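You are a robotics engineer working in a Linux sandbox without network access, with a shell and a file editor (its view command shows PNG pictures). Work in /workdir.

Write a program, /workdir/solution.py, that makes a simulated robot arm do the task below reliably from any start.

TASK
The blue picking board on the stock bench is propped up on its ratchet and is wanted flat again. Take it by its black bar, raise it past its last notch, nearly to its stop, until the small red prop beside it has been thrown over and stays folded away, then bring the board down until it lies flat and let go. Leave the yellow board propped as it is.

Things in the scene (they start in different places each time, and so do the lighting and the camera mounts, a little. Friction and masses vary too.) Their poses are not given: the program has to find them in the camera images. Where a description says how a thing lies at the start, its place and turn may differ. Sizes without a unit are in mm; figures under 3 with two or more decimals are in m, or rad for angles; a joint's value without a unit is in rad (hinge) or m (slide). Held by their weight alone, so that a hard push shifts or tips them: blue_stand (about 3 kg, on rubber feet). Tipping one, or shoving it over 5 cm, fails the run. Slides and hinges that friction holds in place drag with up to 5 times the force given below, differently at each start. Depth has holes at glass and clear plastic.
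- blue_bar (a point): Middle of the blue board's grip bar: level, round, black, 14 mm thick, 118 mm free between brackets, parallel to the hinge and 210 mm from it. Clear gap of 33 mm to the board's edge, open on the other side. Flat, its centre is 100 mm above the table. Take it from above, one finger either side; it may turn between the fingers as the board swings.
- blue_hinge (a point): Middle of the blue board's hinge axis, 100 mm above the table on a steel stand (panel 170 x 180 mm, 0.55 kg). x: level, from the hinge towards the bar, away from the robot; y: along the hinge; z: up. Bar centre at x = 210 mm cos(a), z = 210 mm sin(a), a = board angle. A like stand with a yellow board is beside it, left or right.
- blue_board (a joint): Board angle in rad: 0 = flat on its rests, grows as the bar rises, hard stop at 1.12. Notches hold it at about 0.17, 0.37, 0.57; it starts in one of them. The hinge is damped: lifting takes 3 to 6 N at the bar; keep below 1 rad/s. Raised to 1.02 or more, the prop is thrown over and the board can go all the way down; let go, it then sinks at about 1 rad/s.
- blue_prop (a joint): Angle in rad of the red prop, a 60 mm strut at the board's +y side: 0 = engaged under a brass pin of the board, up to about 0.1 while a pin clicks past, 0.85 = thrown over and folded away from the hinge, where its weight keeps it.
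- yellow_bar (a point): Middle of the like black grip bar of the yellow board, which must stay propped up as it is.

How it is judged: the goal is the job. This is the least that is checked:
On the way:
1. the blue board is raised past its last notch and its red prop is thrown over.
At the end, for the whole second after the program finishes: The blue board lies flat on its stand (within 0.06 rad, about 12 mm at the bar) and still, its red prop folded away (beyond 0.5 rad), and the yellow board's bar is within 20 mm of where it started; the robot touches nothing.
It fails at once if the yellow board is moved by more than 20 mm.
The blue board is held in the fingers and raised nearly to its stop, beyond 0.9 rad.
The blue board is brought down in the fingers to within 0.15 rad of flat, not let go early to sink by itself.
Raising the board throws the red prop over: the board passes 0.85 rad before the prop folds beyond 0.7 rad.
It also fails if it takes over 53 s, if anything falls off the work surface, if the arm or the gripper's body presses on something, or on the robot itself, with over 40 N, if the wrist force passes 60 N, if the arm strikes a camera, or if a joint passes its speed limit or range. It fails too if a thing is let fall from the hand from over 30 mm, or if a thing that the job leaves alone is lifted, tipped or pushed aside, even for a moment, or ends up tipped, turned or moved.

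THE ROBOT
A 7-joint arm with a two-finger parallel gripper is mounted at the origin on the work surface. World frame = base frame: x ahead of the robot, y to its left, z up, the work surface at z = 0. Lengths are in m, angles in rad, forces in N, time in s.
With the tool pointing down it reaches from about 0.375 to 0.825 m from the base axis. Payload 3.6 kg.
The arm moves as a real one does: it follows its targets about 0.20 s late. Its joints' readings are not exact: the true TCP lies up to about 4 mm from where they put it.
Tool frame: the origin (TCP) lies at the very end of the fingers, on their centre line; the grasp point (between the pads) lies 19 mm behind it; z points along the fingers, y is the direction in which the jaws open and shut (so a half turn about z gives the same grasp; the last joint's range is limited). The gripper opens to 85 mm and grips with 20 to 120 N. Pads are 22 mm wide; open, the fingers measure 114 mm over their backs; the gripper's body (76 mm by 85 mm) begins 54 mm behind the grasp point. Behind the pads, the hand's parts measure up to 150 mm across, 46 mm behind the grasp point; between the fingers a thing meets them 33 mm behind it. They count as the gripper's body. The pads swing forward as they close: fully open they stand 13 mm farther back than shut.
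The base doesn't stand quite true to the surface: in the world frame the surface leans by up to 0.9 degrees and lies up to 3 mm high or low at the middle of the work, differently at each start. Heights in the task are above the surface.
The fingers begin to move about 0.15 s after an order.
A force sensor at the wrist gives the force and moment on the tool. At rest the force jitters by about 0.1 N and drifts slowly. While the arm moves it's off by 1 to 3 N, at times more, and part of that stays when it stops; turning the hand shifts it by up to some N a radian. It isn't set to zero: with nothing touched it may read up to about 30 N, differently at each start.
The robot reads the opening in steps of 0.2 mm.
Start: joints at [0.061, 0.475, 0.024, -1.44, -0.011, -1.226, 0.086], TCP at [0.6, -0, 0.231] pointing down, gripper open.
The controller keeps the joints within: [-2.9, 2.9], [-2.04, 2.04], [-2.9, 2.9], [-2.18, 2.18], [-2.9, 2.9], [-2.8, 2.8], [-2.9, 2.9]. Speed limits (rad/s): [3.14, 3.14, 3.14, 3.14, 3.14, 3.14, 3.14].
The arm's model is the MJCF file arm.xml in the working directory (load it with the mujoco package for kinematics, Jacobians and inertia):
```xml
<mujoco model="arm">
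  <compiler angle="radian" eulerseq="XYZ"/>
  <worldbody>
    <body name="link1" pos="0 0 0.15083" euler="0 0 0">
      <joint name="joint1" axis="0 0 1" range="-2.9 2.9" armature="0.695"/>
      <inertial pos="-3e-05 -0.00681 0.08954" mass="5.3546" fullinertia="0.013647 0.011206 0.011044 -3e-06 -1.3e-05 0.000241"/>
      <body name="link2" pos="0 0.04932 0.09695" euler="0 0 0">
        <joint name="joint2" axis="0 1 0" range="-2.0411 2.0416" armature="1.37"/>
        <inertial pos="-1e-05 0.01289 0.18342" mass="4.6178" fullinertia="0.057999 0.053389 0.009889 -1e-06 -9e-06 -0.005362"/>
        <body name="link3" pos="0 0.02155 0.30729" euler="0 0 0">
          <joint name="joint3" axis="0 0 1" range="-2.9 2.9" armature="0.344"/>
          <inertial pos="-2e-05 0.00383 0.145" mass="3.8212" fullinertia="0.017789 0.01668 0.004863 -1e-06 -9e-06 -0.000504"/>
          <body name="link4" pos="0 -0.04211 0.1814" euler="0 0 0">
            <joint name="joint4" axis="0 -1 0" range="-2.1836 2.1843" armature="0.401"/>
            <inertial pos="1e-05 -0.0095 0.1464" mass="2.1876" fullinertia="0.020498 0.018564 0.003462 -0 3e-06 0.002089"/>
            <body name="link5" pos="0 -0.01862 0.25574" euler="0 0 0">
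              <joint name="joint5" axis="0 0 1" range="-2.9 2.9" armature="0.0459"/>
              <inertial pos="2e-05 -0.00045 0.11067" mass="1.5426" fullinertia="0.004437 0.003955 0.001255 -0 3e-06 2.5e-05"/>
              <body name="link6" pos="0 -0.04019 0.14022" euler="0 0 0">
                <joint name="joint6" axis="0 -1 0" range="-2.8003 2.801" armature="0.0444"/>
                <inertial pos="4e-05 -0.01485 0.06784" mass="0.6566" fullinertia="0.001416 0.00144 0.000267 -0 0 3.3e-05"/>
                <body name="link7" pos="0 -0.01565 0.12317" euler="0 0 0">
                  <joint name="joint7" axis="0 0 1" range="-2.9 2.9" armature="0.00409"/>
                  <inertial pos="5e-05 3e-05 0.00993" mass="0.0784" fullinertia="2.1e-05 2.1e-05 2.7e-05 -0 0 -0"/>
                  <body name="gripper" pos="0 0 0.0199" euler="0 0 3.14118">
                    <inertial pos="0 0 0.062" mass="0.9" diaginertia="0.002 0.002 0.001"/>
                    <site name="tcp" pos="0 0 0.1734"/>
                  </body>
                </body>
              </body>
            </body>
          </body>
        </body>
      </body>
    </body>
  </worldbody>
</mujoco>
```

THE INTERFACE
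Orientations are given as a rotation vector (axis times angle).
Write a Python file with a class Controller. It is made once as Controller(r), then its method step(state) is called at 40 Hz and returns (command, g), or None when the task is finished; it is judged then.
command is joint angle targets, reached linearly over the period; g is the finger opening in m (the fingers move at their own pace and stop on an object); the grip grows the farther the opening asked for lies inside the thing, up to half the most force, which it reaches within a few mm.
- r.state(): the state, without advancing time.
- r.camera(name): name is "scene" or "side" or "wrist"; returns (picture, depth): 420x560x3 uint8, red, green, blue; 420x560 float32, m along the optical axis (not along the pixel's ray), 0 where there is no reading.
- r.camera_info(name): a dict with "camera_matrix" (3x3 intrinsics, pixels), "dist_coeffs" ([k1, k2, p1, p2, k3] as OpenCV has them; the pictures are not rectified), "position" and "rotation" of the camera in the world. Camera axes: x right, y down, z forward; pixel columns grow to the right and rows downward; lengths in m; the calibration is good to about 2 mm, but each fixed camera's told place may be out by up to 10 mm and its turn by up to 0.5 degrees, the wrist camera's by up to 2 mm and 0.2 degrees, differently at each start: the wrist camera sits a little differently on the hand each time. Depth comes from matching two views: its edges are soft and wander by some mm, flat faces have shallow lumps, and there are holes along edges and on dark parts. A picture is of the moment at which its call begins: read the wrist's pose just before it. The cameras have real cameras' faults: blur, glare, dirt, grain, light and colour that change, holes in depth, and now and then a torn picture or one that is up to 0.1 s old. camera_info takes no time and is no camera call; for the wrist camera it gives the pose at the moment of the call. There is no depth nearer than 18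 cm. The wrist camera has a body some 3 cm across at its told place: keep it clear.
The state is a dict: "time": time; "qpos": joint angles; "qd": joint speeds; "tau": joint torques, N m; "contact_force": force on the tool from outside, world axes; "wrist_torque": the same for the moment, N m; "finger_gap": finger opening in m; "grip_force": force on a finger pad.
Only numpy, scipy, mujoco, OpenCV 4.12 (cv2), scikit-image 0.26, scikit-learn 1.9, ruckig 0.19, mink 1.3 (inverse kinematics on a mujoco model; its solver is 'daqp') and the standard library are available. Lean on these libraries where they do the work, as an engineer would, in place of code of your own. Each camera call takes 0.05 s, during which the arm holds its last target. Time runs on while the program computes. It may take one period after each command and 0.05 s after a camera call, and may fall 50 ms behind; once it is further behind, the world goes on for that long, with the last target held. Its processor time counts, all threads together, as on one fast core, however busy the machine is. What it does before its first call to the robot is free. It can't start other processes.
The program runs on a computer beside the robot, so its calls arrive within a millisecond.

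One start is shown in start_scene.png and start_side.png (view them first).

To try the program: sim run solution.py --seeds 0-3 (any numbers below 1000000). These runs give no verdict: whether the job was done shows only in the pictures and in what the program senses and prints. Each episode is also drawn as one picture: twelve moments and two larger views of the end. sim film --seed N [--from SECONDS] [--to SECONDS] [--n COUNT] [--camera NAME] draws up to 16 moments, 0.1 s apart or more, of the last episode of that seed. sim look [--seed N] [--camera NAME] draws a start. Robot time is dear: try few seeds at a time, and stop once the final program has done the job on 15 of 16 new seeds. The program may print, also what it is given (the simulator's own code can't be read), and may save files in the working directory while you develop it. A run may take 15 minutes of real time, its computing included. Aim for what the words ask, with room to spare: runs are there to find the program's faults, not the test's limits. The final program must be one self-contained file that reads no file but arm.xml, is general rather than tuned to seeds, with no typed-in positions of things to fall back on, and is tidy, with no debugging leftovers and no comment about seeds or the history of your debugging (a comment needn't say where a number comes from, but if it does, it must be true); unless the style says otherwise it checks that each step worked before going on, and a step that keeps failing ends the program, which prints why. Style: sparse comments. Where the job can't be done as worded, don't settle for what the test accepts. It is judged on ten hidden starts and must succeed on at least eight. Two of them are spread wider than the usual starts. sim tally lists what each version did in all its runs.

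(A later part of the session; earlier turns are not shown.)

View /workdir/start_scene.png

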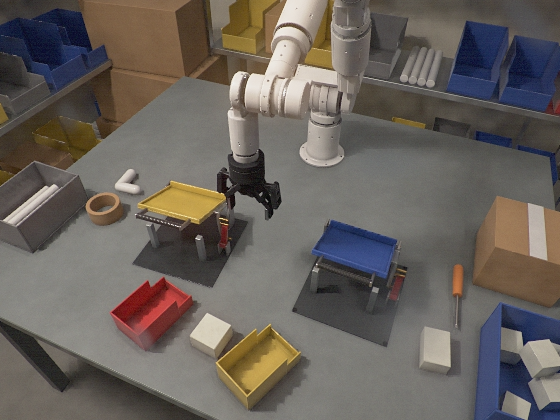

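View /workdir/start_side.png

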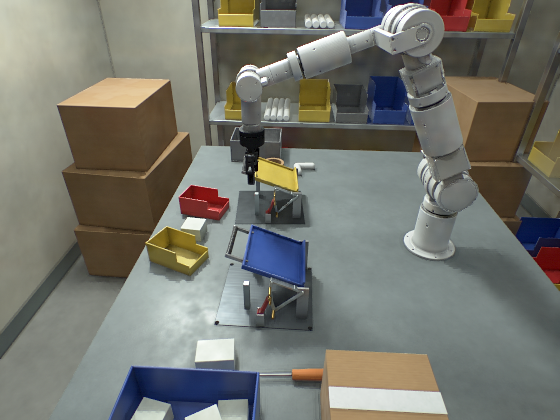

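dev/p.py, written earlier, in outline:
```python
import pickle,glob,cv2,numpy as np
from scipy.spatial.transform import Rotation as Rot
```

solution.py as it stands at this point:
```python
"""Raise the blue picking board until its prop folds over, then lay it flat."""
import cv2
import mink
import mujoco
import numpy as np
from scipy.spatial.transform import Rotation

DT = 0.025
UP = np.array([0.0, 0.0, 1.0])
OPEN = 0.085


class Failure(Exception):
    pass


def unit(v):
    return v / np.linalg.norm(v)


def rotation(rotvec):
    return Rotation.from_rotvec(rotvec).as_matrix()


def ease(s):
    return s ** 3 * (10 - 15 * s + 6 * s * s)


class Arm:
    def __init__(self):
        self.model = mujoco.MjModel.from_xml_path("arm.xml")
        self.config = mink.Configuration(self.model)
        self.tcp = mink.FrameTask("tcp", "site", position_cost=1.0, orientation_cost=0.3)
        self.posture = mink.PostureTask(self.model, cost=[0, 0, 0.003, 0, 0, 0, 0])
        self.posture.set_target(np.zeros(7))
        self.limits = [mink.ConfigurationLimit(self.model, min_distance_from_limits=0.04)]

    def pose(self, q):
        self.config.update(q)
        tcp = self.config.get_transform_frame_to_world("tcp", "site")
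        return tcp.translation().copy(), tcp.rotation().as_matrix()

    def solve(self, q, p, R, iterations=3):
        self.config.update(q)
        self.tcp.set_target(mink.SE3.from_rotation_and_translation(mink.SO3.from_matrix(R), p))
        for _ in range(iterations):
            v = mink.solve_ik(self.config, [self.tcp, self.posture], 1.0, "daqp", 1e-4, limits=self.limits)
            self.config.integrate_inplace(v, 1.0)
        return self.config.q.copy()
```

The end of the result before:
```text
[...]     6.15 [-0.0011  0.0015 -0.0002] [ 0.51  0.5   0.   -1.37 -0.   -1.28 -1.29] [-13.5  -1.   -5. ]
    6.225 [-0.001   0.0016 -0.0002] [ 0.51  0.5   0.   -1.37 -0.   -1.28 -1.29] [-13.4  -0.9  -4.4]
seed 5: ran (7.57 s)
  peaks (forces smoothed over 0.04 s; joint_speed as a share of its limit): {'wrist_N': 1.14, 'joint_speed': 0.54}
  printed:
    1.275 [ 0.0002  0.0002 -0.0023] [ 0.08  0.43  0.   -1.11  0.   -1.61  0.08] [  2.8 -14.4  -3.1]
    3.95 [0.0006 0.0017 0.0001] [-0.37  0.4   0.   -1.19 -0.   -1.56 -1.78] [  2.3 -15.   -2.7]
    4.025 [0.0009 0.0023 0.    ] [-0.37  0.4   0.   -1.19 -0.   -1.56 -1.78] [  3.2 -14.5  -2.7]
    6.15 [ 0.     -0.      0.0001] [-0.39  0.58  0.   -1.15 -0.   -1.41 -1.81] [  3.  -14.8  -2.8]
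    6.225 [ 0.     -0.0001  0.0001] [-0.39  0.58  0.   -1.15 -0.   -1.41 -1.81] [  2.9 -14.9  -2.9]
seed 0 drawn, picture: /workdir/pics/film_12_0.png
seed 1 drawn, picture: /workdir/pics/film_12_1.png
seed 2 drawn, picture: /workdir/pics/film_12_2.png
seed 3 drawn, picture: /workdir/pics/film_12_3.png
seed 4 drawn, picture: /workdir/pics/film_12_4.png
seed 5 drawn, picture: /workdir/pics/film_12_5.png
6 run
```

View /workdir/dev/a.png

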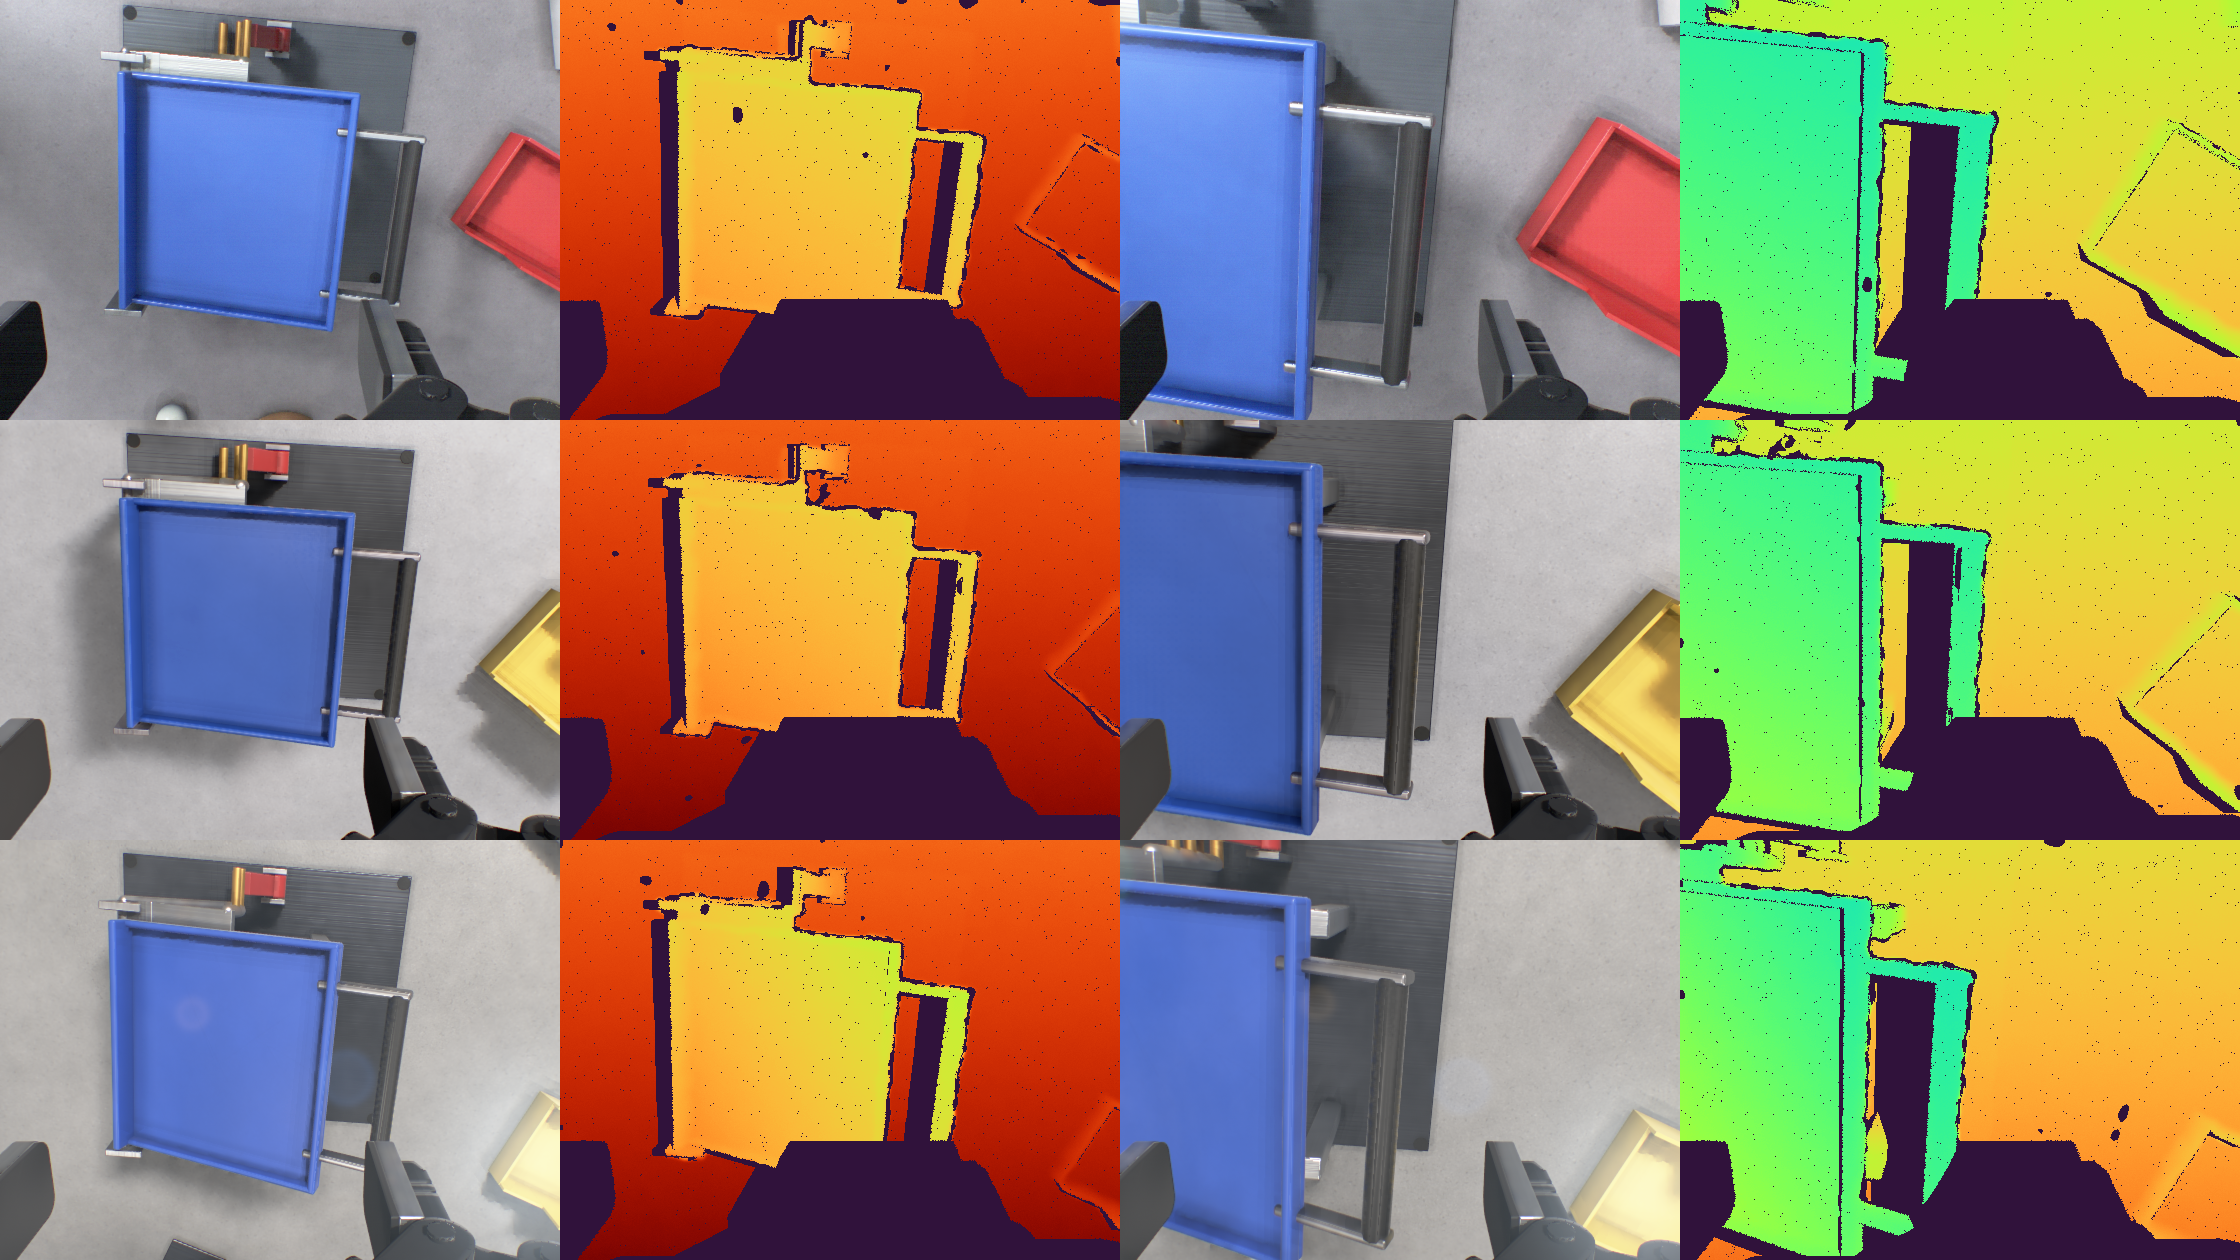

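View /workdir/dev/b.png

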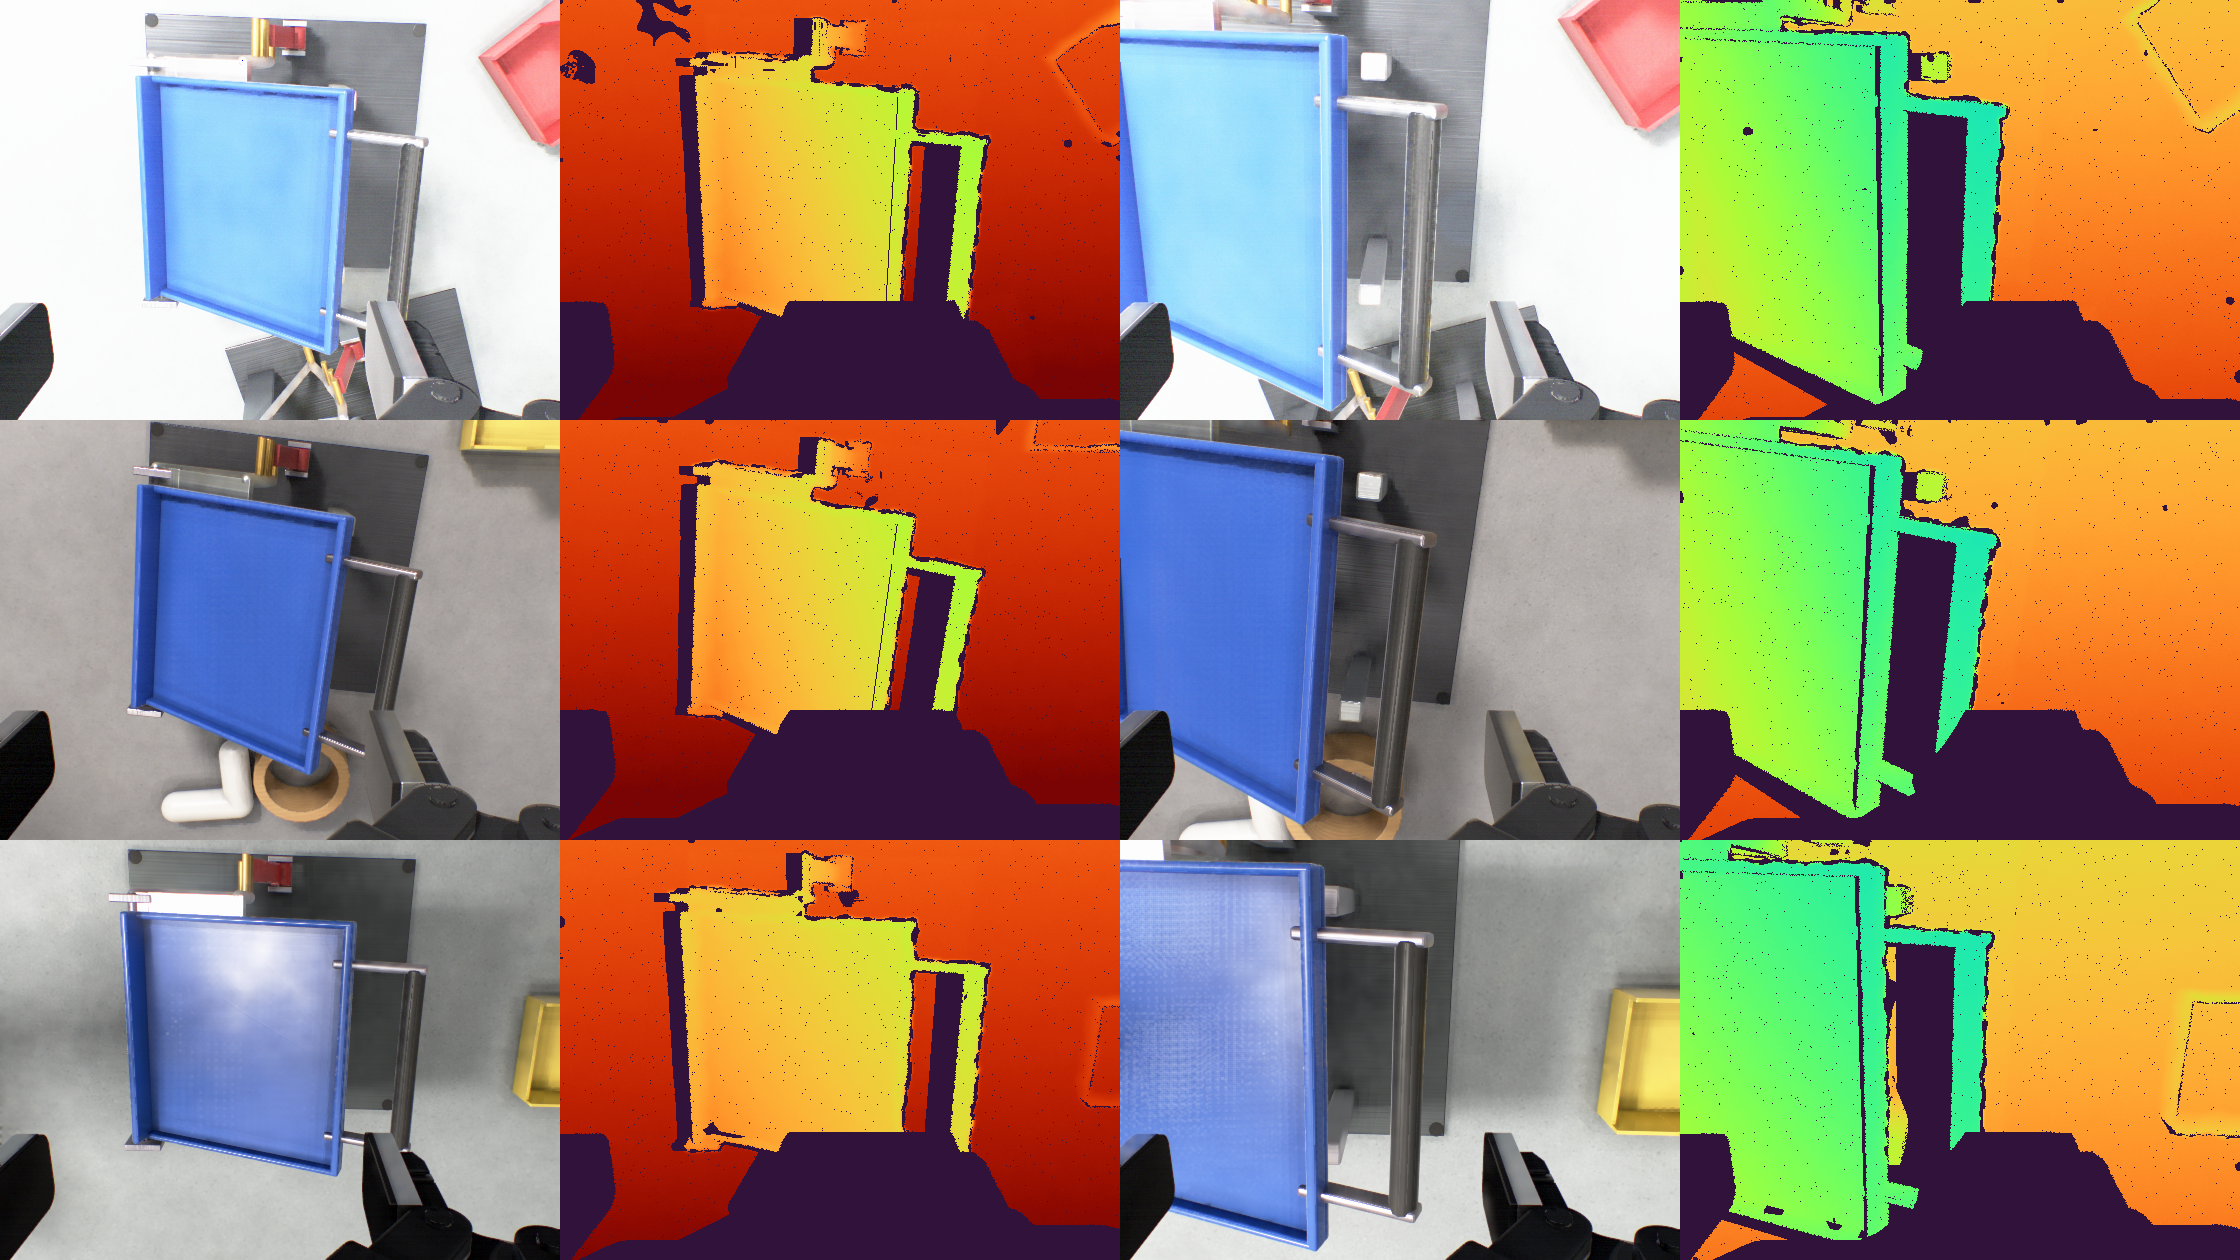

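```bash
cd /workdir; cat > dev/x.py <<'E'
import sys;sys.path.insert(0,'dev')
from p import *
def plane(p):
    k=np.ones(len(p),bool)
    for t in (.01,.005,.003,.002):
        mu=p[k].mean(0);n=np.linalg.eigh(np.cov(p[k].T))[1][:,0];k=abs((p-mu)@n)<t
    return mu,n*np.sign(n[2]),k.mean()
ims=[]
for f in sorted(glob.glob('dev/look_*.pkl')):
    L=pickle.load(open(f,'rb'));row=[]
    for k in (1,2,3,4):
        i,rgb,dep=L[k]['wrist'];P=cloud(i,rgb,dep)
        h=cv2.cvtColor(cv2.GaussianBlur(rgb,(5,5),0),cv2.COLOR_RGB2HSV)
        m=(h[...,0]>95)&(h[...,0]<128)&(h[...,1]>90)&(dep>0)&(P[...,2]>.08)
        mu,n,fr=plane(P[m]);y=np.cross(n,[0,0,1]);y/=-np.linalg.norm(y);y*=np.sign(y[1]);x=np.cross(y,n)
        tm,tn,_=plane(P[(dep>0)&(abs(P[...,2])<.015)])
        Q=(P-mu)@np.array([x,y,n]).T
        e=np.percentile(Q[m][:,0],99.5)
        b=(dep>0)&(Q[...,0]>e+.02)&(Q[...,0]<e+.06)&(abs(Q[...,2])<.02)&(abs(Q[...,1]-np.percentile(Q[m][:,1],99.5)+.09)<.045)
        q=Q[b];c=np.polyfit(q[:,1],q[:,0],1);cz=np.polyfit(q[:,1],q[:,2],1);B=P[b].mean(0)
        print(f[-8:-4],k,'a %.3f yaw %.3f baryaw %.3f edge->bar %.4f barz %.4f wid %.4f'%(np.arccos(n[2]),np.arctan2(x[1],x[0]),np.arctan2(x[1],x[0])-c[0],c[1]-e,cz[1],np.ptp(np.percentile(q[:,0]-c[0]*q[:,1],[2,98]))),B.round(4),'tab',tn.round(3),'h %.4f'%((B-tm)@tn),'ah %.3f'%np.arcsin(((B-tm)@tn-.105)/.21),'tabz %.4f'%(B[2]-(B-tm)@tn),'ext',np.ptp(np.percentile(Q[m],[.3,99.7],axis=0),axis=0).round(3))
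        if k in(1,3):
            im=np.full((200,900,3),255,np.uint8);s=(dep>0)&(abs(Q[...,1])<.04)
            u=np.int32((Q[s][:,0]-e+.2)*3000);v=np.int32(120-Q[s][:,2]*3000);ok=(u>=0)&(u<900)&(v>=0)&(v<200)
            im[::30]=220;im[:,::30]=220;im[v[ok],u[ok]]=0;row.append(im)
    ims.append(np.hstack(row))
cv2.imwrite('dev/a.png',np.vstack(ims))
E
python3 dev/x.py
```

View /workdir/dev/a.png

```text
6432 1 a 0.146 yaw 0.037 baryaw 0.054 edge->bar 0.0408 barz 0.0017 wid 0.0136 [ 0.6724 -0.1742  0.1376] tab [0.016 0.002 1.   ] h 0.1376 ah 0.156 tabz -0.0001 ext [0.164 0.179 0.03 ]
6432 2 a 0.145 yaw 0.042 baryaw 0.053 edge->bar 0.0408 barz 0.0018 wid 0.0135 [ 0.6724 -0.174   0.1377] tab [0.016 0.002 1.   ] h 0.1377 ah 0.157 tabz -0.0000 ext [0.164 0.179 0.031]
6432 3 a 0.150 yaw 0.044 baryaw 0.048 edge->bar 0.0392 barz 0.0015 wid 0.0120 [ 0.6731 -0.1597  0.1375] tab [0.026 0.005 1.   ] h 0.1368 ah 0.152 tabz 0.0007 ext [0.096 0.176 0.022]
6432 4 a 0.150 yaw 0.044 baryaw 0.049 edge->bar 0.0394 barz 0.0016 wid 0.0118 [ 0.6731 -0.1597  0.1376] tab [0.025 0.004 1.   ] h 0.1369 ah 0.153 tabz 0.0007 ext [0.095 0.176 0.025]
6707 1 a 0.172 yaw 0.146 baryaw 0.132 edge->bar 0.0415 barz 0.0018 wid 0.0128 [ 0.6146 -0.1216  0.1353] tab [-0.01  -0.002  1.   ] h 0.1393 ah 0.164 tabz -0.0040 ext [0.165 0.178 0.031]
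6707 2 a 0.173 yaw 0.146 baryaw 0.136 edge->bar 0.0416 barz 0.0017 wid 0.0130 [ 0.6143 -0.119   0.1354] tab [-0.01  -0.002  1.   ] h 0.1394 ah 0.165 tabz -0.0040 ext [0.165 0.178 0.031]
6707 3 a 0.177 yaw 0.145 baryaw 0.139 edge->bar 0.0408 barz 0.0016 wid 0.0119 [ 0.6138 -0.1092  0.1369] tab [0.001 0.001 1.   ] h 0.1386 ah 0.160 tabz -0.0016 ext [0.104 0.178 0.023]
6707 4 a 0.177 yaw 0.144 baryaw 0.147 edge->bar 0.0409 barz 0.0019 wid 0.0122 [ 0.6137 -0.108   0.1372] tab [0.001 0.001 1.   ] h 0.1388 ah 0.161 tabz -0.0016 ext [0.104 0.178 0.023]
6789 1 a 0.367 yaw 0.133 baryaw 0.113 edge->bar 0.0406 barz 0.0019 wid 0.0112 [0.5657 0.2807 0.1813] tab [-0.004 -0.008  1.   ] h 0.1790 ah 0.360 tabz 0.0023 ext [0.165 0.177 0.032]
6789 2 a 0.366 yaw 0.135 baryaw 0.109 edge->bar 0.0405 barz 0.0024 wid 0.0111 [0.5655 0.2812 0.1816] tab [-0.004 -0.008  1.   ] h 0.1793 ah 0.362 tabz 0.0023 ext [0.165 0.177 0.033]
6789 3 a 0.374 yaw 0.135 baryaw 0.096 edge->bar 0.0400 barz 0.0013 wid 0.0117 [0.5657 0.2835 0.1814] tab [ 0.01  -0.003  1.   ] h 0.1777 ah 0.354 tabz 0.0037 ext [0.114 0.176 0.028]
6789 4 a 0.374 yaw 0.135 baryaw 0.095 edge->bar 0.0401 barz 0.0013 wid 0.0117 [0.5656 0.2842 0.1814] tab [ 0.01  -0.003  1.   ] h 0.1777 ah 0.354 tabz 0.0037 ext [0.114 0.176 0.027]
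9099 1 a 0.558 yaw -0.256 baryaw -0.251 edge->bar 0.0411 barz 0.0018 wid 0.0109 [0.5539 0.165  0.2198] tab [ 0.002 -0.006  1.   ] h 0.2175 ah 0.565 tabz 0.0023 ext [0.165 0.175 0.034]
9099 2 a 0.561 yaw -0.255 baryaw -0.254 edge->bar 0.0413 barz 0.0018 wid 0.0109 [0.5539 0.1656 0.2201] tab [ 0.002 -0.006  1.   ] h 0.2178 ah 0.567 tabz 0.0023 ext [0.165 0.175 0.033]
9099 3 a 0.558 yaw -0.255 baryaw -0.262 edge->bar 0.0413 barz 0.0017 wid 0.0107 [0.5566 0.1753 0.2206] tab [ 0.007 -0.013  1.   ] h 0.2169 ah 0.562 tabz 0.0036 ext [0.165 0.174 0.017]
9099 4 a 0.559 yaw -0.256 baryaw -0.267 edge->bar 0.0414 barz 0.0016 wid 0.0108 [0.5567 0.1753 0.2205] tab [ 0.006 -0.013  1.   ] h 0.2169 ah 0.562 tabz 0.0036 ext [0.164 0.174 0.017]
0460 1 a 0.558 yaw -0.249 baryaw -0.271 edge->bar 0.0400 barz 0.0017 wid 0.0109 [ 0.6067 -0.3003  0.2103] tab [ 0.003 -0.014  1.   ] h 0.2166 ah 0.560 tabz -0.0063 ext [0.166 0.177 0.043]
0460 2 a 0.558 yaw -0.251 baryaw -0.269 edge->bar 0.0403 barz 0.0018 wid 0.0106 [ 0.607  -0.2998  0.2104] tab [ 0.003 -0.014  1.   ] h 0.2168 ah 0.561 tabz -0.0063 ext [0.166 0.177 0.04 ]
0460 3 a 0.559 yaw -0.251 baryaw -0.294 edge->bar 0.0404 barz 0.0016 wid 0.0109 [ 0.608  -0.2991  0.2107] tab [ 0.012 -0.017  1.   ] h 0.2159 ah 0.556 tabz -0.0051 ext [0.164 0.177 0.013]
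0460 4 a 0.560 yaw -0.250 baryaw -0.297 edge->bar 0.0402 barz 0.0017 wid 0.0107 [ 0.6078 -0.2991  0.2108] tab [ 0.012 -0.017  1.   ] h 0.2160 ah 0.557 tabz -0.0051 ext [0.164 0.177 0.013]
1380 1 a 0.354 yaw 0.207 baryaw 0.202 edge->bar 0.0406 barz 0.0014 wid 0.0115 [0.5761 0.2567 0.1775] tab [0.01  0.006 1.   ] h 0.1800 ah 0.365 tabz -0.0024 ext [0.166 0.178 0.035]
1380 2 a 0.355 yaw 0.208 baryaw 0.194 edge->bar 0.0401 barz 0.0014 wid 0.0110 [0.5756 0.2581 0.1775] tab [0.01  0.006 1.   ] h 0.1799 ah 0.365 tabz -0.0024 ext [0.166 0.178 0.037]
1380 3 a 0.365 yaw 0.199 baryaw 0.189 edge->bar 0.0406 barz 0.0003 wid 0.0115 [0.5739 0.267  0.1784] tab [0.019 0.007 1.   ] h 0.1794 ah 0.362 tabz -0.0010 ext [0.124 0.177 0.022]
1380 4 a 0.365 yaw 0.199 baryaw 0.183 edge->bar 0.0403 barz 0.0004 wid 0.0114 [0.5738 0.2674 0.1784] tab [0.019 0.007 1.   ] h 0.1794 ah 0.362 tabz -0.0010 ext [0.124 0.177 0.027]
```

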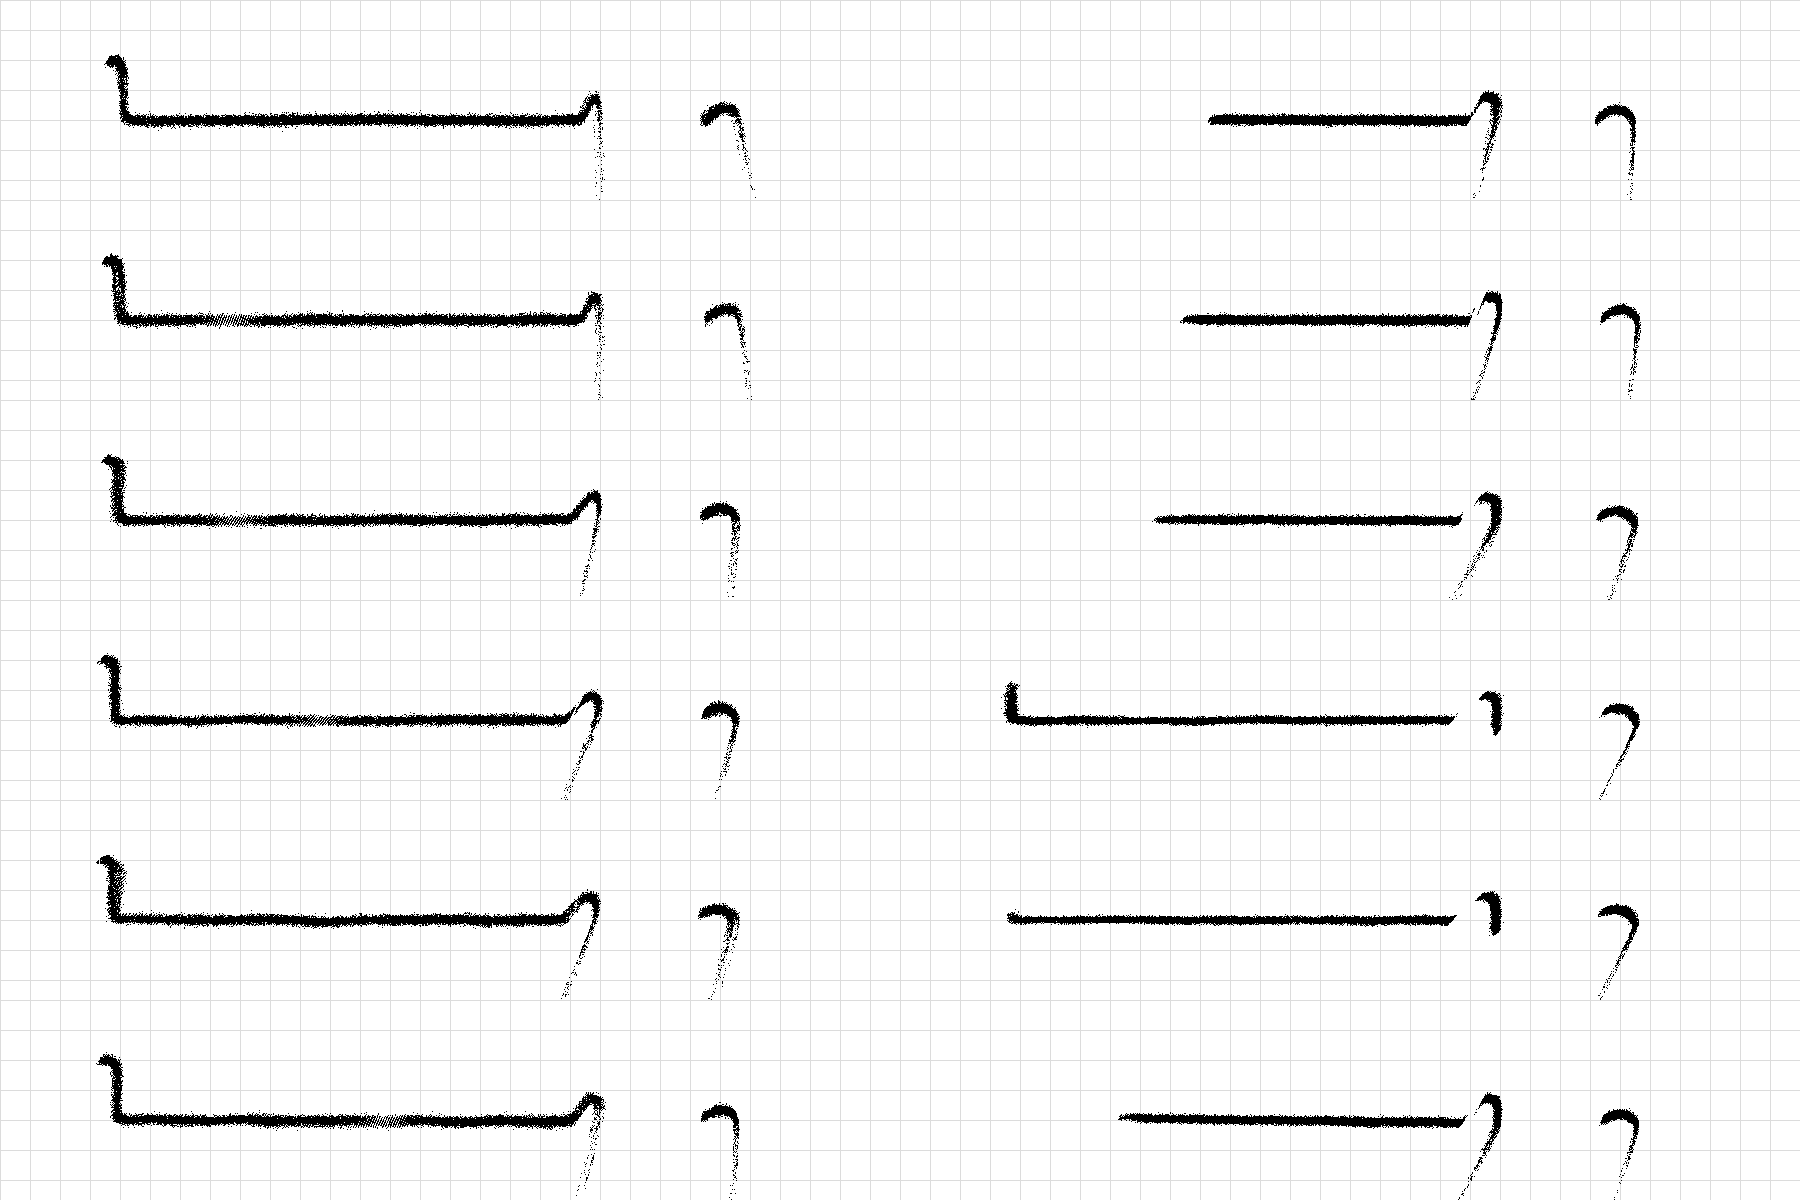

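```bash
cd /workdir; cat > solution.py <<'E'
"""Raise the blue picking board until its prop folds over, then lay it flat."""
from collections import deque
from dataclasses import dataclass

import cv2
import mink
import mujoco
import numpy as np
from ruckig import InputParameter, Ruckig, Trajectory
from scipy import ndimage
from scipy.optimize import least_squares
from scipy.spatial.transform import Rotation

DT = 0.025
UP = np.array([0.0, 0.0, 1.0])

PANEL_LENGTH, PANEL_WIDTH = 0.170, 0.180
HINGE_HEIGHT = 0.100
BAR_ARM = 0.210
BAR_RADIUS = 0.007
LAST_NOTCH = 0.57
TOP_ANGLE = 1.07  # midway between throwing the prop and the hard stop

OPEN, STRADDLE, SHUT = 0.085, 0.031, 0.010
GRASP_DEPTH = 0.021  # bar centre behind the finger tips
STANDOFF = 0.075
TRAVEL_HEIGHT = 0.37

FAST, SLOW, CREEP = 0.35, 0.07, 0.03  # board speeds, rad/s
YIELD_RATE = 0.0004  # m/s per N
FORCE_DEADBAND = 1.5
FORCE_LIMIT = 30.0


class Failure(Exception):
    pass


def unit(v):
    return v / np.linalg.norm(v)


def rotation(rotvec):
    return Rotation.from_rotvec(rotvec).as_matrix()


def profile(distance, speed, acceleration):
    """Jerk-limited rest-to-rest positions, one per control period."""
    goal, path = InputParameter(1), Trajectory(1)
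    goal.target_position = [distance]
    goal.max_velocity = [speed]
    goal.max_acceleration = [acceleration]
    goal.max_jerk = [5 * acceleration]
    Ruckig(1).calculate(goal, path)
    return [path.at_time(t)[0][0] for t in np.arange(DT, path.duration, DT)] + [distance]


class Arm:
    def __init__(self):
        self.model = mujoco.MjModel.from_xml_path("arm.xml")
        self.config = mink.Configuration(self.model)
        self.tcp = mink.FrameTask("tcp", "site", position_cost=1.0, orientation_cost=0.3)
        self.posture = mink.PostureTask(self.model, cost=[0, 0, 0.003, 0, 0, 0, 0])
        self.posture.set_target(np.zeros(7))
        self.limits = [mink.ConfigurationLimit(self.model, min_distance_from_limits=0.04)]

    def pose(self, q):
        self.config.update(q)
        tcp = self.config.get_transform_frame_to_world("tcp", "site")
        return tcp.translation().copy(), tcp.rotation().as_matrix()

    def solve(self, q, p, R, iterations=3):
        self.config.update(q)
        self.tcp.set_target(mink.SE3.from_rotation_and_translation(mink.SO3.from_matrix(R), p))
        for _ in range(iterations):
            v = mink.solve_ik(self.config, [self.tcp, self.posture], 1.0, "daqp", 1e-4, limits=self.limits)
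            self.config.integrate_inplace(v, 1.0)
        return self.config.q.copy()

    def reaches(self, q, p, R):
        """True if the pose is attainable with the elbow neither folded up nor stretched out."""
        q = self.solve(q, p, R, 12)
        return np.linalg.norm(self.pose(q)[0] - p) < 0.001 and -2.05 < q[3] < -0.7


@dataclass
class Board:
    hinge: np.ndarray
    axes: np.ndarray  # columns: level towards the bar, along the hinge, up
    angle: float

    def turned(self, angle):
        return self.axes @ rotation([0, -angle, 0])

    def bar(self, angle):
        return self.hinge + BAR_ARM * self.turned(angle)[:, 0]

    def angle_of(self, point):
        x, _, z = (point - self.hinge) @ self.axes
        return np.arctan2(z, x)

    def hand(self, tilt):
        """Tool orientation with the jaws across the bar and the camera on the prop's side."""
        x, y, z = self.turned(tilt).T
        return np.column_stack([y, x, -z])

    def viewpoint(self):
        centre = self.hinge + 0.5 * PANEL_LENGTH * self.turned(self.angle)[:, 0]
        return centre + self.axes @ [0.01, 0.04, 0.24]


class View:
    """One picture as world points with colour masks."""

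    def __init__(self, robot, name, rays):
        info = robot.camera_info(name)
        picture, depth = robot.camera(name)
        local = rays[name] * depth[..., None]
        self.points = local @ rotation(info["rotation"]).T.astype(np.float32) + np.float32(info["position"])
        self.valid = depth > 0
        hue, saturation, value = cv2.split(cv2.cvtColor(cv2.GaussianBlur(picture, (5, 5), 0), cv2.COLOR_RGB2HSV))
        coloured = self.valid & (saturation > 80) & (value > 30)
        self.blue = coloured & (hue > 95) & (hue < 128)
        self.red = coloured & ((hue < 8) | (hue > 168))


def pixel_rays(info, shape=(420, 560)):
    pixels = np.mgrid[:shape[0], :shape[1]][::-1].reshape(2, -1).T.astype(np.float32)
    xy = cv2.undistortPoints(pixels[:, None].copy(), info["camera_matrix"], info["dist_coeffs"])
    return np.dstack([xy.reshape(*shape, 2), np.ones(shape, np.float32)])


def fit_plane(points, tolerances):
    points = points[::len(points) // 4000 + 1].astype(float)
    inliers = points
    for tolerance in tolerances:
        if len(inliers) < 50:
            raise Failure("too few points on a plane")
        centre = inliers.mean(0)
        normal = np.linalg.eigh(np.cov(inliers.T))[1][:, 0]
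        inliers = points[abs((points - centre) @ normal) < tolerance]
    return centre, normal * np.sign(normal[2])


def panel_points(views):
    """The blue points that cover a panel's area when seen from above, at a board's height."""
    cell = 0.01
    points = np.vstack([view.points[view.blue] for view in views])
    x, y, z = points.T
    points = points[(z > 0.075) & (z < 0.30) & (x > 0.1) & (np.hypot(x, y) < 0.9)]
    if len(points) < 200:
        raise Failure("nothing blue at the board's height")
    cells = tuple(((points[:, :2] - points[:, :2].min(0)) / cell).astype(int).T + 2)
    grid = np.zeros(np.max(cells, axis=1) + 3, bool)
    grid[cells] = True
    solid = ndimage.binary_opening(ndimage.binary_fill_holes(ndimage.binary_closing(grid)), np.ones((4, 4)))
    labels, count = ndimage.label(solid)
    areas = ndimage.sum_labels(grid, labels, np.arange(1, count + 1)) * cell ** 2
    misfit = abs(np.log(np.maximum(areas, 1e-6) / (PANEL_LENGTH * PANEL_WIDTH)))
    if count == 0 or misfit.min() > 0.9:
        raise Failure("no blue patch of the board's size")
    return points[ndimage.binary_dilation(labels == 1 + misfit.argmin(), iterations=2)[cells]]


def rough_board(views):
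    points = panel_points(views)
    centre, normal = fit_plane(points, (0.02, 0.012, 0.008, 0.008))
    angle = np.arccos(normal[2])
    if not 0.04 < angle < 0.8:
        raise Failure(f"the blue patch slopes by {angle:.2f} rad, unlike a propped board")
    x = -unit(normal * [1, 1, 0])
    board = Board(centre, np.column_stack([x, np.cross(UP, x), UP]), angle)
    board.hinge = centre - 0.5 * PANEL_LENGTH * board.turned(angle)[:, 0]
    return board


def fit_bar(view, guess, frame):
    """Centre of the bar, from a circle fitted to its cross-section near the guess."""
    x, y, z = ((view.points[view.valid] - guess) @ frame).T
    near = (abs(x) < 0.018) & (abs(y) < 0.045) & (z > -0.006) & (z < 0.02)
    if near.sum() < 150:
        raise Failure("the bar is not seen")
    x, z = x[near], z[near]
    start = [np.median(x), np.percentile(z, 85) - BAR_RADIUS]
    fit = least_squares(lambda c: np.hypot(x - c[0], z - c[1]) - BAR_RADIUS, start, loss="cauchy", f_scale=0.001)
    if np.median(abs(fit.fun)) > 0.002 or np.linalg.norm(fit.x) > 0.012:
        raise Failure("the bar's shape or place is implausible")
    return guess + frame @ [fit.x[0], 0, fit.x[1]]


def fit_board(view, prior):
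    """Board pose from an overhead wrist picture: panel plane, panel outline, bar and bench."""
    points = panel_points([view])
    centre, normal = fit_plane(points, (0.01, 0.005, 0.003, 0.002, 0.002))
    y = unit(np.cross(normal, prior.axes[:, 0]))
    frame = np.column_stack([np.cross(y, normal), y, normal])
    local = (points - centre) @ frame
    local = local[(local[:, 2] > -0.004) & (local[:, 2] < 0.025)]
    turn = np.radians(cv2.minAreaRect(np.float32(local[:, :2]))[2])
    square = rotation(UP * ((turn + np.pi / 4) % (np.pi / 2) - np.pi / 4))
    frame = frame @ square
    low, high = np.percentile(local @ square, [0.3, 99.7], axis=0)
    if abs((high - low)[:2] - [PANEL_LENGTH, PANEL_WIDTH]).max() > 0.025:
        raise Failure("the blue panel is not seen whole")
    bar = fit_bar(view, centre + frame @ [high[0] + BAR_ARM - PANEL_LENGTH, (low[1] + high[1]) / 2, -0.003], frame)

    bench, up = fit_plane(view.points[view.valid & (abs(view.points[..., 2]) < 0.02)], (0.008, 0.004, 0.002, 0.002))
    y = unit(frame[:, 1] - up * (frame[:, 1] @ up))
    board = Board(bar - BAR_ARM * frame[:, 0], np.column_stack([np.cross(y, up), y, up]), 0.0)
    board.angle = board.angle_of(bar)
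    if abs((board.hinge - bench) @ up - HINGE_HEIGHT) > 0.012:
        raise Failure("the hinge is not at its height above the bench")
    return board


def prop_reach(view, board):
    """How far from the hinge the red prop's outer end lies; it grows when the prop folds away."""
    x, y, z = ((view.points[view.red] - board.hinge) @ board.axes).T
    near = (x > 0.05) & (x < 0.22) & (y > 0.09) & (y < 0.15) & (z > -0.09) & (z < 0.01)
    if near.sum() < 40:
        raise Failure("the red prop is not seen")
    return np.percentile(x[near], 90)


class Controller:
    def __init__(self, r):
        self.arm = Arm()
        self.robot = r
        self.rays = {name: pixel_rays(r.camera_info(name)) for name in ("scene", "side", "wrist")}
        self.readings = deque(maxlen=12)
        self.tare = np.zeros(3)
        self.opening = OPEN
        self.state = self.q = self.board = self.tilts = None
        self.angle = 0.0
        self.script = self.run()

    def step(self, state):
        self.state = state
        self.readings.append(np.array(state["contact_force"]))
        try:
            next(self.script)
        except StopIteration:
            return None
        except Failure as failure:
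            print(f"Giving up at {state['time']:.1f} s: {failure}")
            return None
        return self.q, self.opening

    def force(self, samples=2):
        return np.mean(list(self.readings)[-samples:], axis=0) - self.tare

    def zero_force(self):
        self.tare = np.mean(self.readings, axis=0)

    def aim(self, p, R):
        q = self.arm.solve(self.q, p, R)
        if abs(q - self.q).max() > 2.6 * DT or np.linalg.norm(self.arm.pose(q)[0] - p) > 0.005:
            raise Failure("the path leaves the arm's reach")
        self.q = q

    def wait(self, seconds):
        for _ in range(round(seconds / DT)):
            yield

    def move(self, p, R, speed=0.3, guard=FORCE_LIMIT):
        """Straight move; returns False if it was stopped by a force above the guard."""
        p0, R0 = self.arm.pose(self.q)
        turn = Rotation.from_matrix(R @ R0.T).as_rotvec()
        length = max(np.linalg.norm(p - p0), 0.25 * np.linalg.norm(turn), 1e-4)
        for s in np.array(profile(length, speed, 0.6) + [length] * 10) / length:
            if np.linalg.norm(self.force()) > guard:
                self.q = np.array(self.state["qpos"])
                return False
            self.aim(p0 + s * (p - p0), rotation(s * turn) @ R0)
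            yield
        return True

    def travel(self, p, R, speed=0.3):
        if not (yield from self.move(p, R, speed)):
            raise Failure("the hand ran into something")

    def observe(self, cameras, measure):
        yield from self.wait(0.3)
        for tries_left in (2, 1, 0):
            try:
                return measure(*[View(self.robot, name, self.rays) for name in cameras])
            except Failure:
                if not tries_left:
                    raise
            yield from self.wait(0.15)

    def survey(self, board):
        """Look down on the board, re-centring the view if it is not measured at once."""
        for tries_left in (2, 1, 0):
            yield from self.travel(board.viewpoint() + (2 - tries_left) * 0.03 * UP, board.hand(0))
            try:
                return (yield from self.observe(["wrist"], lambda view: (fit_board(view, board), view)))
            except Failure:
                if not tries_left:
                    raise
            if board.angle > 0.08:
                board = yield from self.observe(["wrist"], lambda view: rough_board([view]))

    def hold_pose(self, angle, tilt=None):
        if tilt is None:
            tilt = np.interp(angle, [0, TOP_ANGLE], self.tilts)
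        R = self.board.hand(tilt)
        return self.board.bar(angle) + GRASP_DEPTH * R[:, 2], R

    def plan_tilts(self):
        """Turn the hand with the board as far as the arm allows: a bar turning in the pads rolls along them."""
        self.tilts = []
        for angle, choices in ((0.0, np.arange(-0.35, 0.25, 0.1)), (TOP_ANGLE + 0.04, np.arange(0.5, -0.15, -0.1))):
            tilt = next((t for t in choices if self.arm.reaches(self.q, *self.hold_pose(angle, t))), None)
            if tilt is None:
                raise Failure("the bar's swing is out of reach")
            self.tilts.append(tilt)

    def comply(self, directions):
        """Shift the hinge estimate along the given directions (columns) to relieve the force there."""
        force = self.force()
        if np.linalg.norm(force) > FORCE_LIMIT + 10:
            raise Failure("too much force on the bar")
        load = force @ directions
        excess = load - np.clip(load, -FORCE_DEADBAND, FORCE_DEADBAND)
        self.board.hinge = self.board.hinge + directions @ excess * YIELD_RATE * DT
        self.aim(*self.hold_pose(self.angle))

    def holding(self):
        return abs(self.state["finger_gap"] - 2 * BAR_RADIUS) < 0.003 and self.state["grip_force"] > 8

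    def grasp(self):
        board = self.board
        self.angle = board.angle
        p, R = self.hold_pose(self.angle)
        yield from self.travel(p - (STANDOFF + GRASP_DEPTH) * R[:, 2], R)
        guess = board.bar(self.angle)
        bar = yield from self.observe(["wrist"], lambda view: fit_bar(view, guess, board.turned(self.angle)))
        board.hinge = board.hinge + bar - guess
        p, R = self.hold_pose(self.angle)
        self.opening = STRADDLE
        yield from self.travel(p - (GRASP_DEPTH + 0.025) * R[:, 2], R, 0.12)
        yield from self.wait(0.3)
        if abs(self.state["finger_gap"] - STRADDLE) > 0.004:
            raise Failure("the fingers do not follow their orders")
        self.zero_force()
        if not (yield from self.move(p, R, 0.03, guard=7.0)):
            return False
        yield from self.wait(0.3)
        for opening in np.r_[np.linspace(STRADDLE, SHUT, 48), [SHUT] * 20]:
            self.opening = opening
            self.comply(R[:, 1:2])
            yield
        return self.holding()

    def swing(self, goal, speed, guard):
        """Turn the held board to the goal; returns False if it resists with more than the guard."""
        start = self.angle
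        sense = np.sign(goal - start)
        for turned in profile(goal - start, speed, 0.8) + [goal - start] * 8:
            frame = self.board.turned(self.angle)
            if not self.holding():
                raise Failure("the bar slipped out of the fingers")
            if -sense * self.force() @ frame[:, 2] > guard:
                p, R = self.arm.pose(self.state["qpos"])
                self.angle = self.board.angle_of(p - GRASP_DEPTH * R[:, 2])
                return False
            self.angle = start + turned
            self.comply(frame[:, :2])
            yield
        return True

    def throw_prop(self):
        """Raise the board, then prove that the prop is away by lowering it past the last notch."""
        for top in (TOP_ANGLE, TOP_ANGLE + 0.04):
            if not (yield from self.swing(top - 0.06, FAST, 20.0)):
                raise Failure("the board jams on the way up")
            yield from self.swing(top, SLOW, 12.0)
            yield from self.swing(self.angle, SLOW, np.inf)
            if ((yield from self.swing(LAST_NOTCH + 0.05, FAST, 12.0))
                    and (yield from self.swing(LAST_NOTCH - 0.06, SLOW, 7.0))):
                return
            print("The prop still holds the board")
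        raise Failure("the prop is not thrown over")

    def lay_flat(self):
        if not (yield from self.swing(0.04, FAST, 12.0)):
            raise Failure("the board jams on the way down")
        yield from self.swing(-0.03, CREEP, 4.0)

    def release(self):
        self.opening = STRADDLE
        yield from self.wait(0.7)
        if self.state["finger_gap"] < STRADDLE - 0.005:
            raise Failure("the fingers do not open")
        p, R = self.arm.pose(self.q)
        yield from self.travel(p - STANDOFF * R[:, 2], R, 0.1)
        self.opening = OPEN

    def run(self):
        self.q = np.array(self.state["qpos"])
        self.zero_force()
        p, R = self.arm.pose(self.q)
        yield from self.travel(np.r_[p[:2], TRAVEL_HEIGHT], R)
        self.board = yield from self.observe(["scene", "side"], lambda *views: rough_board(views))
        for _ in range(3):
            self.board, _ = yield from self.survey(self.board)
            self.plan_tilts()
            if (yield from self.grasp()):
                break
            print("Missed the bar")
            yield from self.release()
        else:
            raise Failure("the bar cannot be grasped")
        yield from self.throw_prop()
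        yield from self.lay_flat()
        yield from self.release()

        self.board.angle = 0.0
        board, view = yield from self.survey(self.board)
        if abs(board.angle) > 0.05:
            raise Failure(f"the board is left at {board.angle:.2f} rad")
        print(f"Done: board at {board.angle:.3f} rad, prop {prop_reach(view, board):.3f}")
E
cat > dev/t.py <<'E'
exec(open('/workdir/solution.py').read())
import pickle,time
Base=Controller
class Rec:
    def __init__(s,r): s.r=r; s.shots=[]
    def camera_info(s,n): return s.r.camera_info(n)
    def camera(s,n):
        i=s.r.camera_info(n); o=s.r.camera(n); s.shots.append((n,i)+tuple(o)); return o
class Controller(Base):
    def __init__(s,r):
        super().__init__(Rec(r)); s.log=[]; s.first=None
    def step(s,st):
        o=super().step(st)
        if s.tilts and len(s.tilts)==2:
            p,R=s.arm.pose(st['qpos']); a=s.board.angle_of(p-GRASP_DEPTH*R[:,2])
            s.log.append(np.r_[st['time'],s.angle,a,s.force()@s.board.turned(a),s.board.hinge@s.board.axes*1000,st['finger_gap']*1000,st['grip_force'],(p-s.arm.pose(s.q)[0])@s.board.turned(a)*1000])
        if o is None: pickle.dump((np.array(s.log),s.robot.shots),open('/workdir/dev/run_%.3f_%.3f.pkl'%tuple(s.first if s.first is not None else (0,time.time())),'wb'))
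        return o
    def survey(s,b):
        n,v=yield from super().survey(b)
        if s.first is None: s.first=n.hinge[:2].copy()
        try: pr=prop_reach(v,n)
        except Failure: pr=-1
        print('t %.1f survey hinge'%s.state['time'],n.hinge.round(4),'yaw %.3f a %.3f prop %.3f'%(np.arctan2(n.axes[1,0],n.axes[0,0]),n.angle,pr),'prior off',((b.hinge-n.hinge)*1000).round(1),'%.2f'%(np.arctan2(b.axes[1,0],b.axes[0,0])),'shots',len(s.robot.shots))
        return n,v
    def swing(s,g,v,guard):
        k=len(s.log); ok=yield from super().swing(g,v,guard); L=np.array(s.log[k:] or s.log[-1:])
        print('  t %.1f swing %.2f %s at %.3f Frad %.0f..%.0f Fy %.0f..%.0f Ftan %.1f..%.1f grip %.0f'%(s.state['time'],g,ok,s.angle,*np.c_[L[:,3:6].min(0),L[:,3:6].max(0)].ravel(),L[:,10].min()))
        return ok
    def plan_tilts(s):
        super().plan_tilts(); print('  tilts',np.round(s.tilts,2))
E
cat > dev/off.py <<'E'
import sys,pickle,glob,time;sys.path.insert(0,'.')
from solution import *
class R:
    def __init__(s,d): s.d=d
    def camera_info(s,n): return s.d[n][0]
    def camera(s,n): return s.d[n][1:]
for f in sorted(glob.glob('dev/look_*.pkl')):
    L=pickle.load(open(f,'rb'));rays={n:pixel_rays(L[k][n][0]) for k,n in((0,'scene'),(0,'side'),(1,'wrist'))}
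    t=time.time();b=rough_board([View(R(L[0]),n,rays) for n in('scene','side')]);print(b.hinge.round(3),b.axes[:,0].round(3),round(b.angle,3),time.time()-t)
    for k in(1,2):
        t=time.time();v=View(R(L[k]),'wrist',rays);c=fit_board(v,b);print('  ',c.hinge.round(4),c.axes[:,0].round(3),round(c.angle,3),round(prop_reach(v,c),3),((fit_bar(View(R(L[k+2]),'wrist',rays),c.bar(c.angle),c.turned(c.angle))-c.bar(c.angle))*1e3).round(1),round(time.time()-t,2))
E
python3 dev/off.py
```

```text
[ 0.472 -0.188  0.1  ] [ 0.988  0.156 -0.   ] 0.133 0.05280661582946777
   [ 0.4664 -0.1848  0.1022] [ 0.998  0.062 -0.016] 0.162 0.114 [ 0.3  0.  -0.5] 0.17
   [ 0.4666 -0.1851  0.1024] [ 0.998  0.061 -0.016] 0.161 0.114 [ 0.   0.  -0.5] 0.11
[ 0.414 -0.145  0.1  ] [ 0.995  0.103 -0.   ] 0.155 0.03543663024902344
   [ 0.4106 -0.1511  0.0941] [0.989 0.145 0.01 ] 0.162 0.114 [0.2 0.  1.5] 0.12
   [ 0.4106 -0.151   0.0939] [0.99  0.144 0.01 ] 0.163 0.113 [0.3 0.  1.4] 0.12
[0.376 0.264 0.099] [ 0.984  0.178 -0.   ] 0.348 0.04041457176208496
   [0.3726 0.253  0.1008] [0.993 0.118 0.005] 0.363 0.114 [-0.2 -0.  -0.4] 0.14
   [0.3723 0.2529 0.1011] [0.993 0.118 0.005] 0.362 0.115 [ 0.   0.  -0.4] 0.15
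[0.38  0.216 0.101] [ 0.976 -0.22  -0.   ] 0.539 0.0337827205657959
   [0.3823 0.2093 0.1034] [ 0.966 -0.26  -0.004] 0.563 0.114 [-0.7  0.2  0.3] 0.14
   [0.3826 0.2095 0.103 ] [ 0.964 -0.265 -0.004] 0.565 0.113 [-0.6  0.2  0.3] 0.2
[ 0.437 -0.26   0.099] [ 0.964 -0.267 -0.   ] 0.558 0.038239479064941406
   [ 0.4337 -0.2649  0.0941] [ 0.974 -0.228 -0.006] 0.565 0.119 [ 0.  -0.  -0.1] 0.14
   [ 0.4336 -0.2652  0.0943] [ 0.976 -0.219 -0.006] 0.564 0.119 [ 0.1 -0.  -0.1] 0.11
[0.374 0.22  0.11 ] [ 0.974  0.228 -0.   ] 0.31 0.03157687187194824
   [0.384  0.2166 0.1002] [ 0.981  0.195 -0.011] 0.362 0.114 [-0.5 -0.1  0.6] 0.14
   [0.3842 0.2167 0.1001] [ 0.98   0.198 -0.011] 0.362 0.114 [-0.6 -0.1  0.6] 0.11
```

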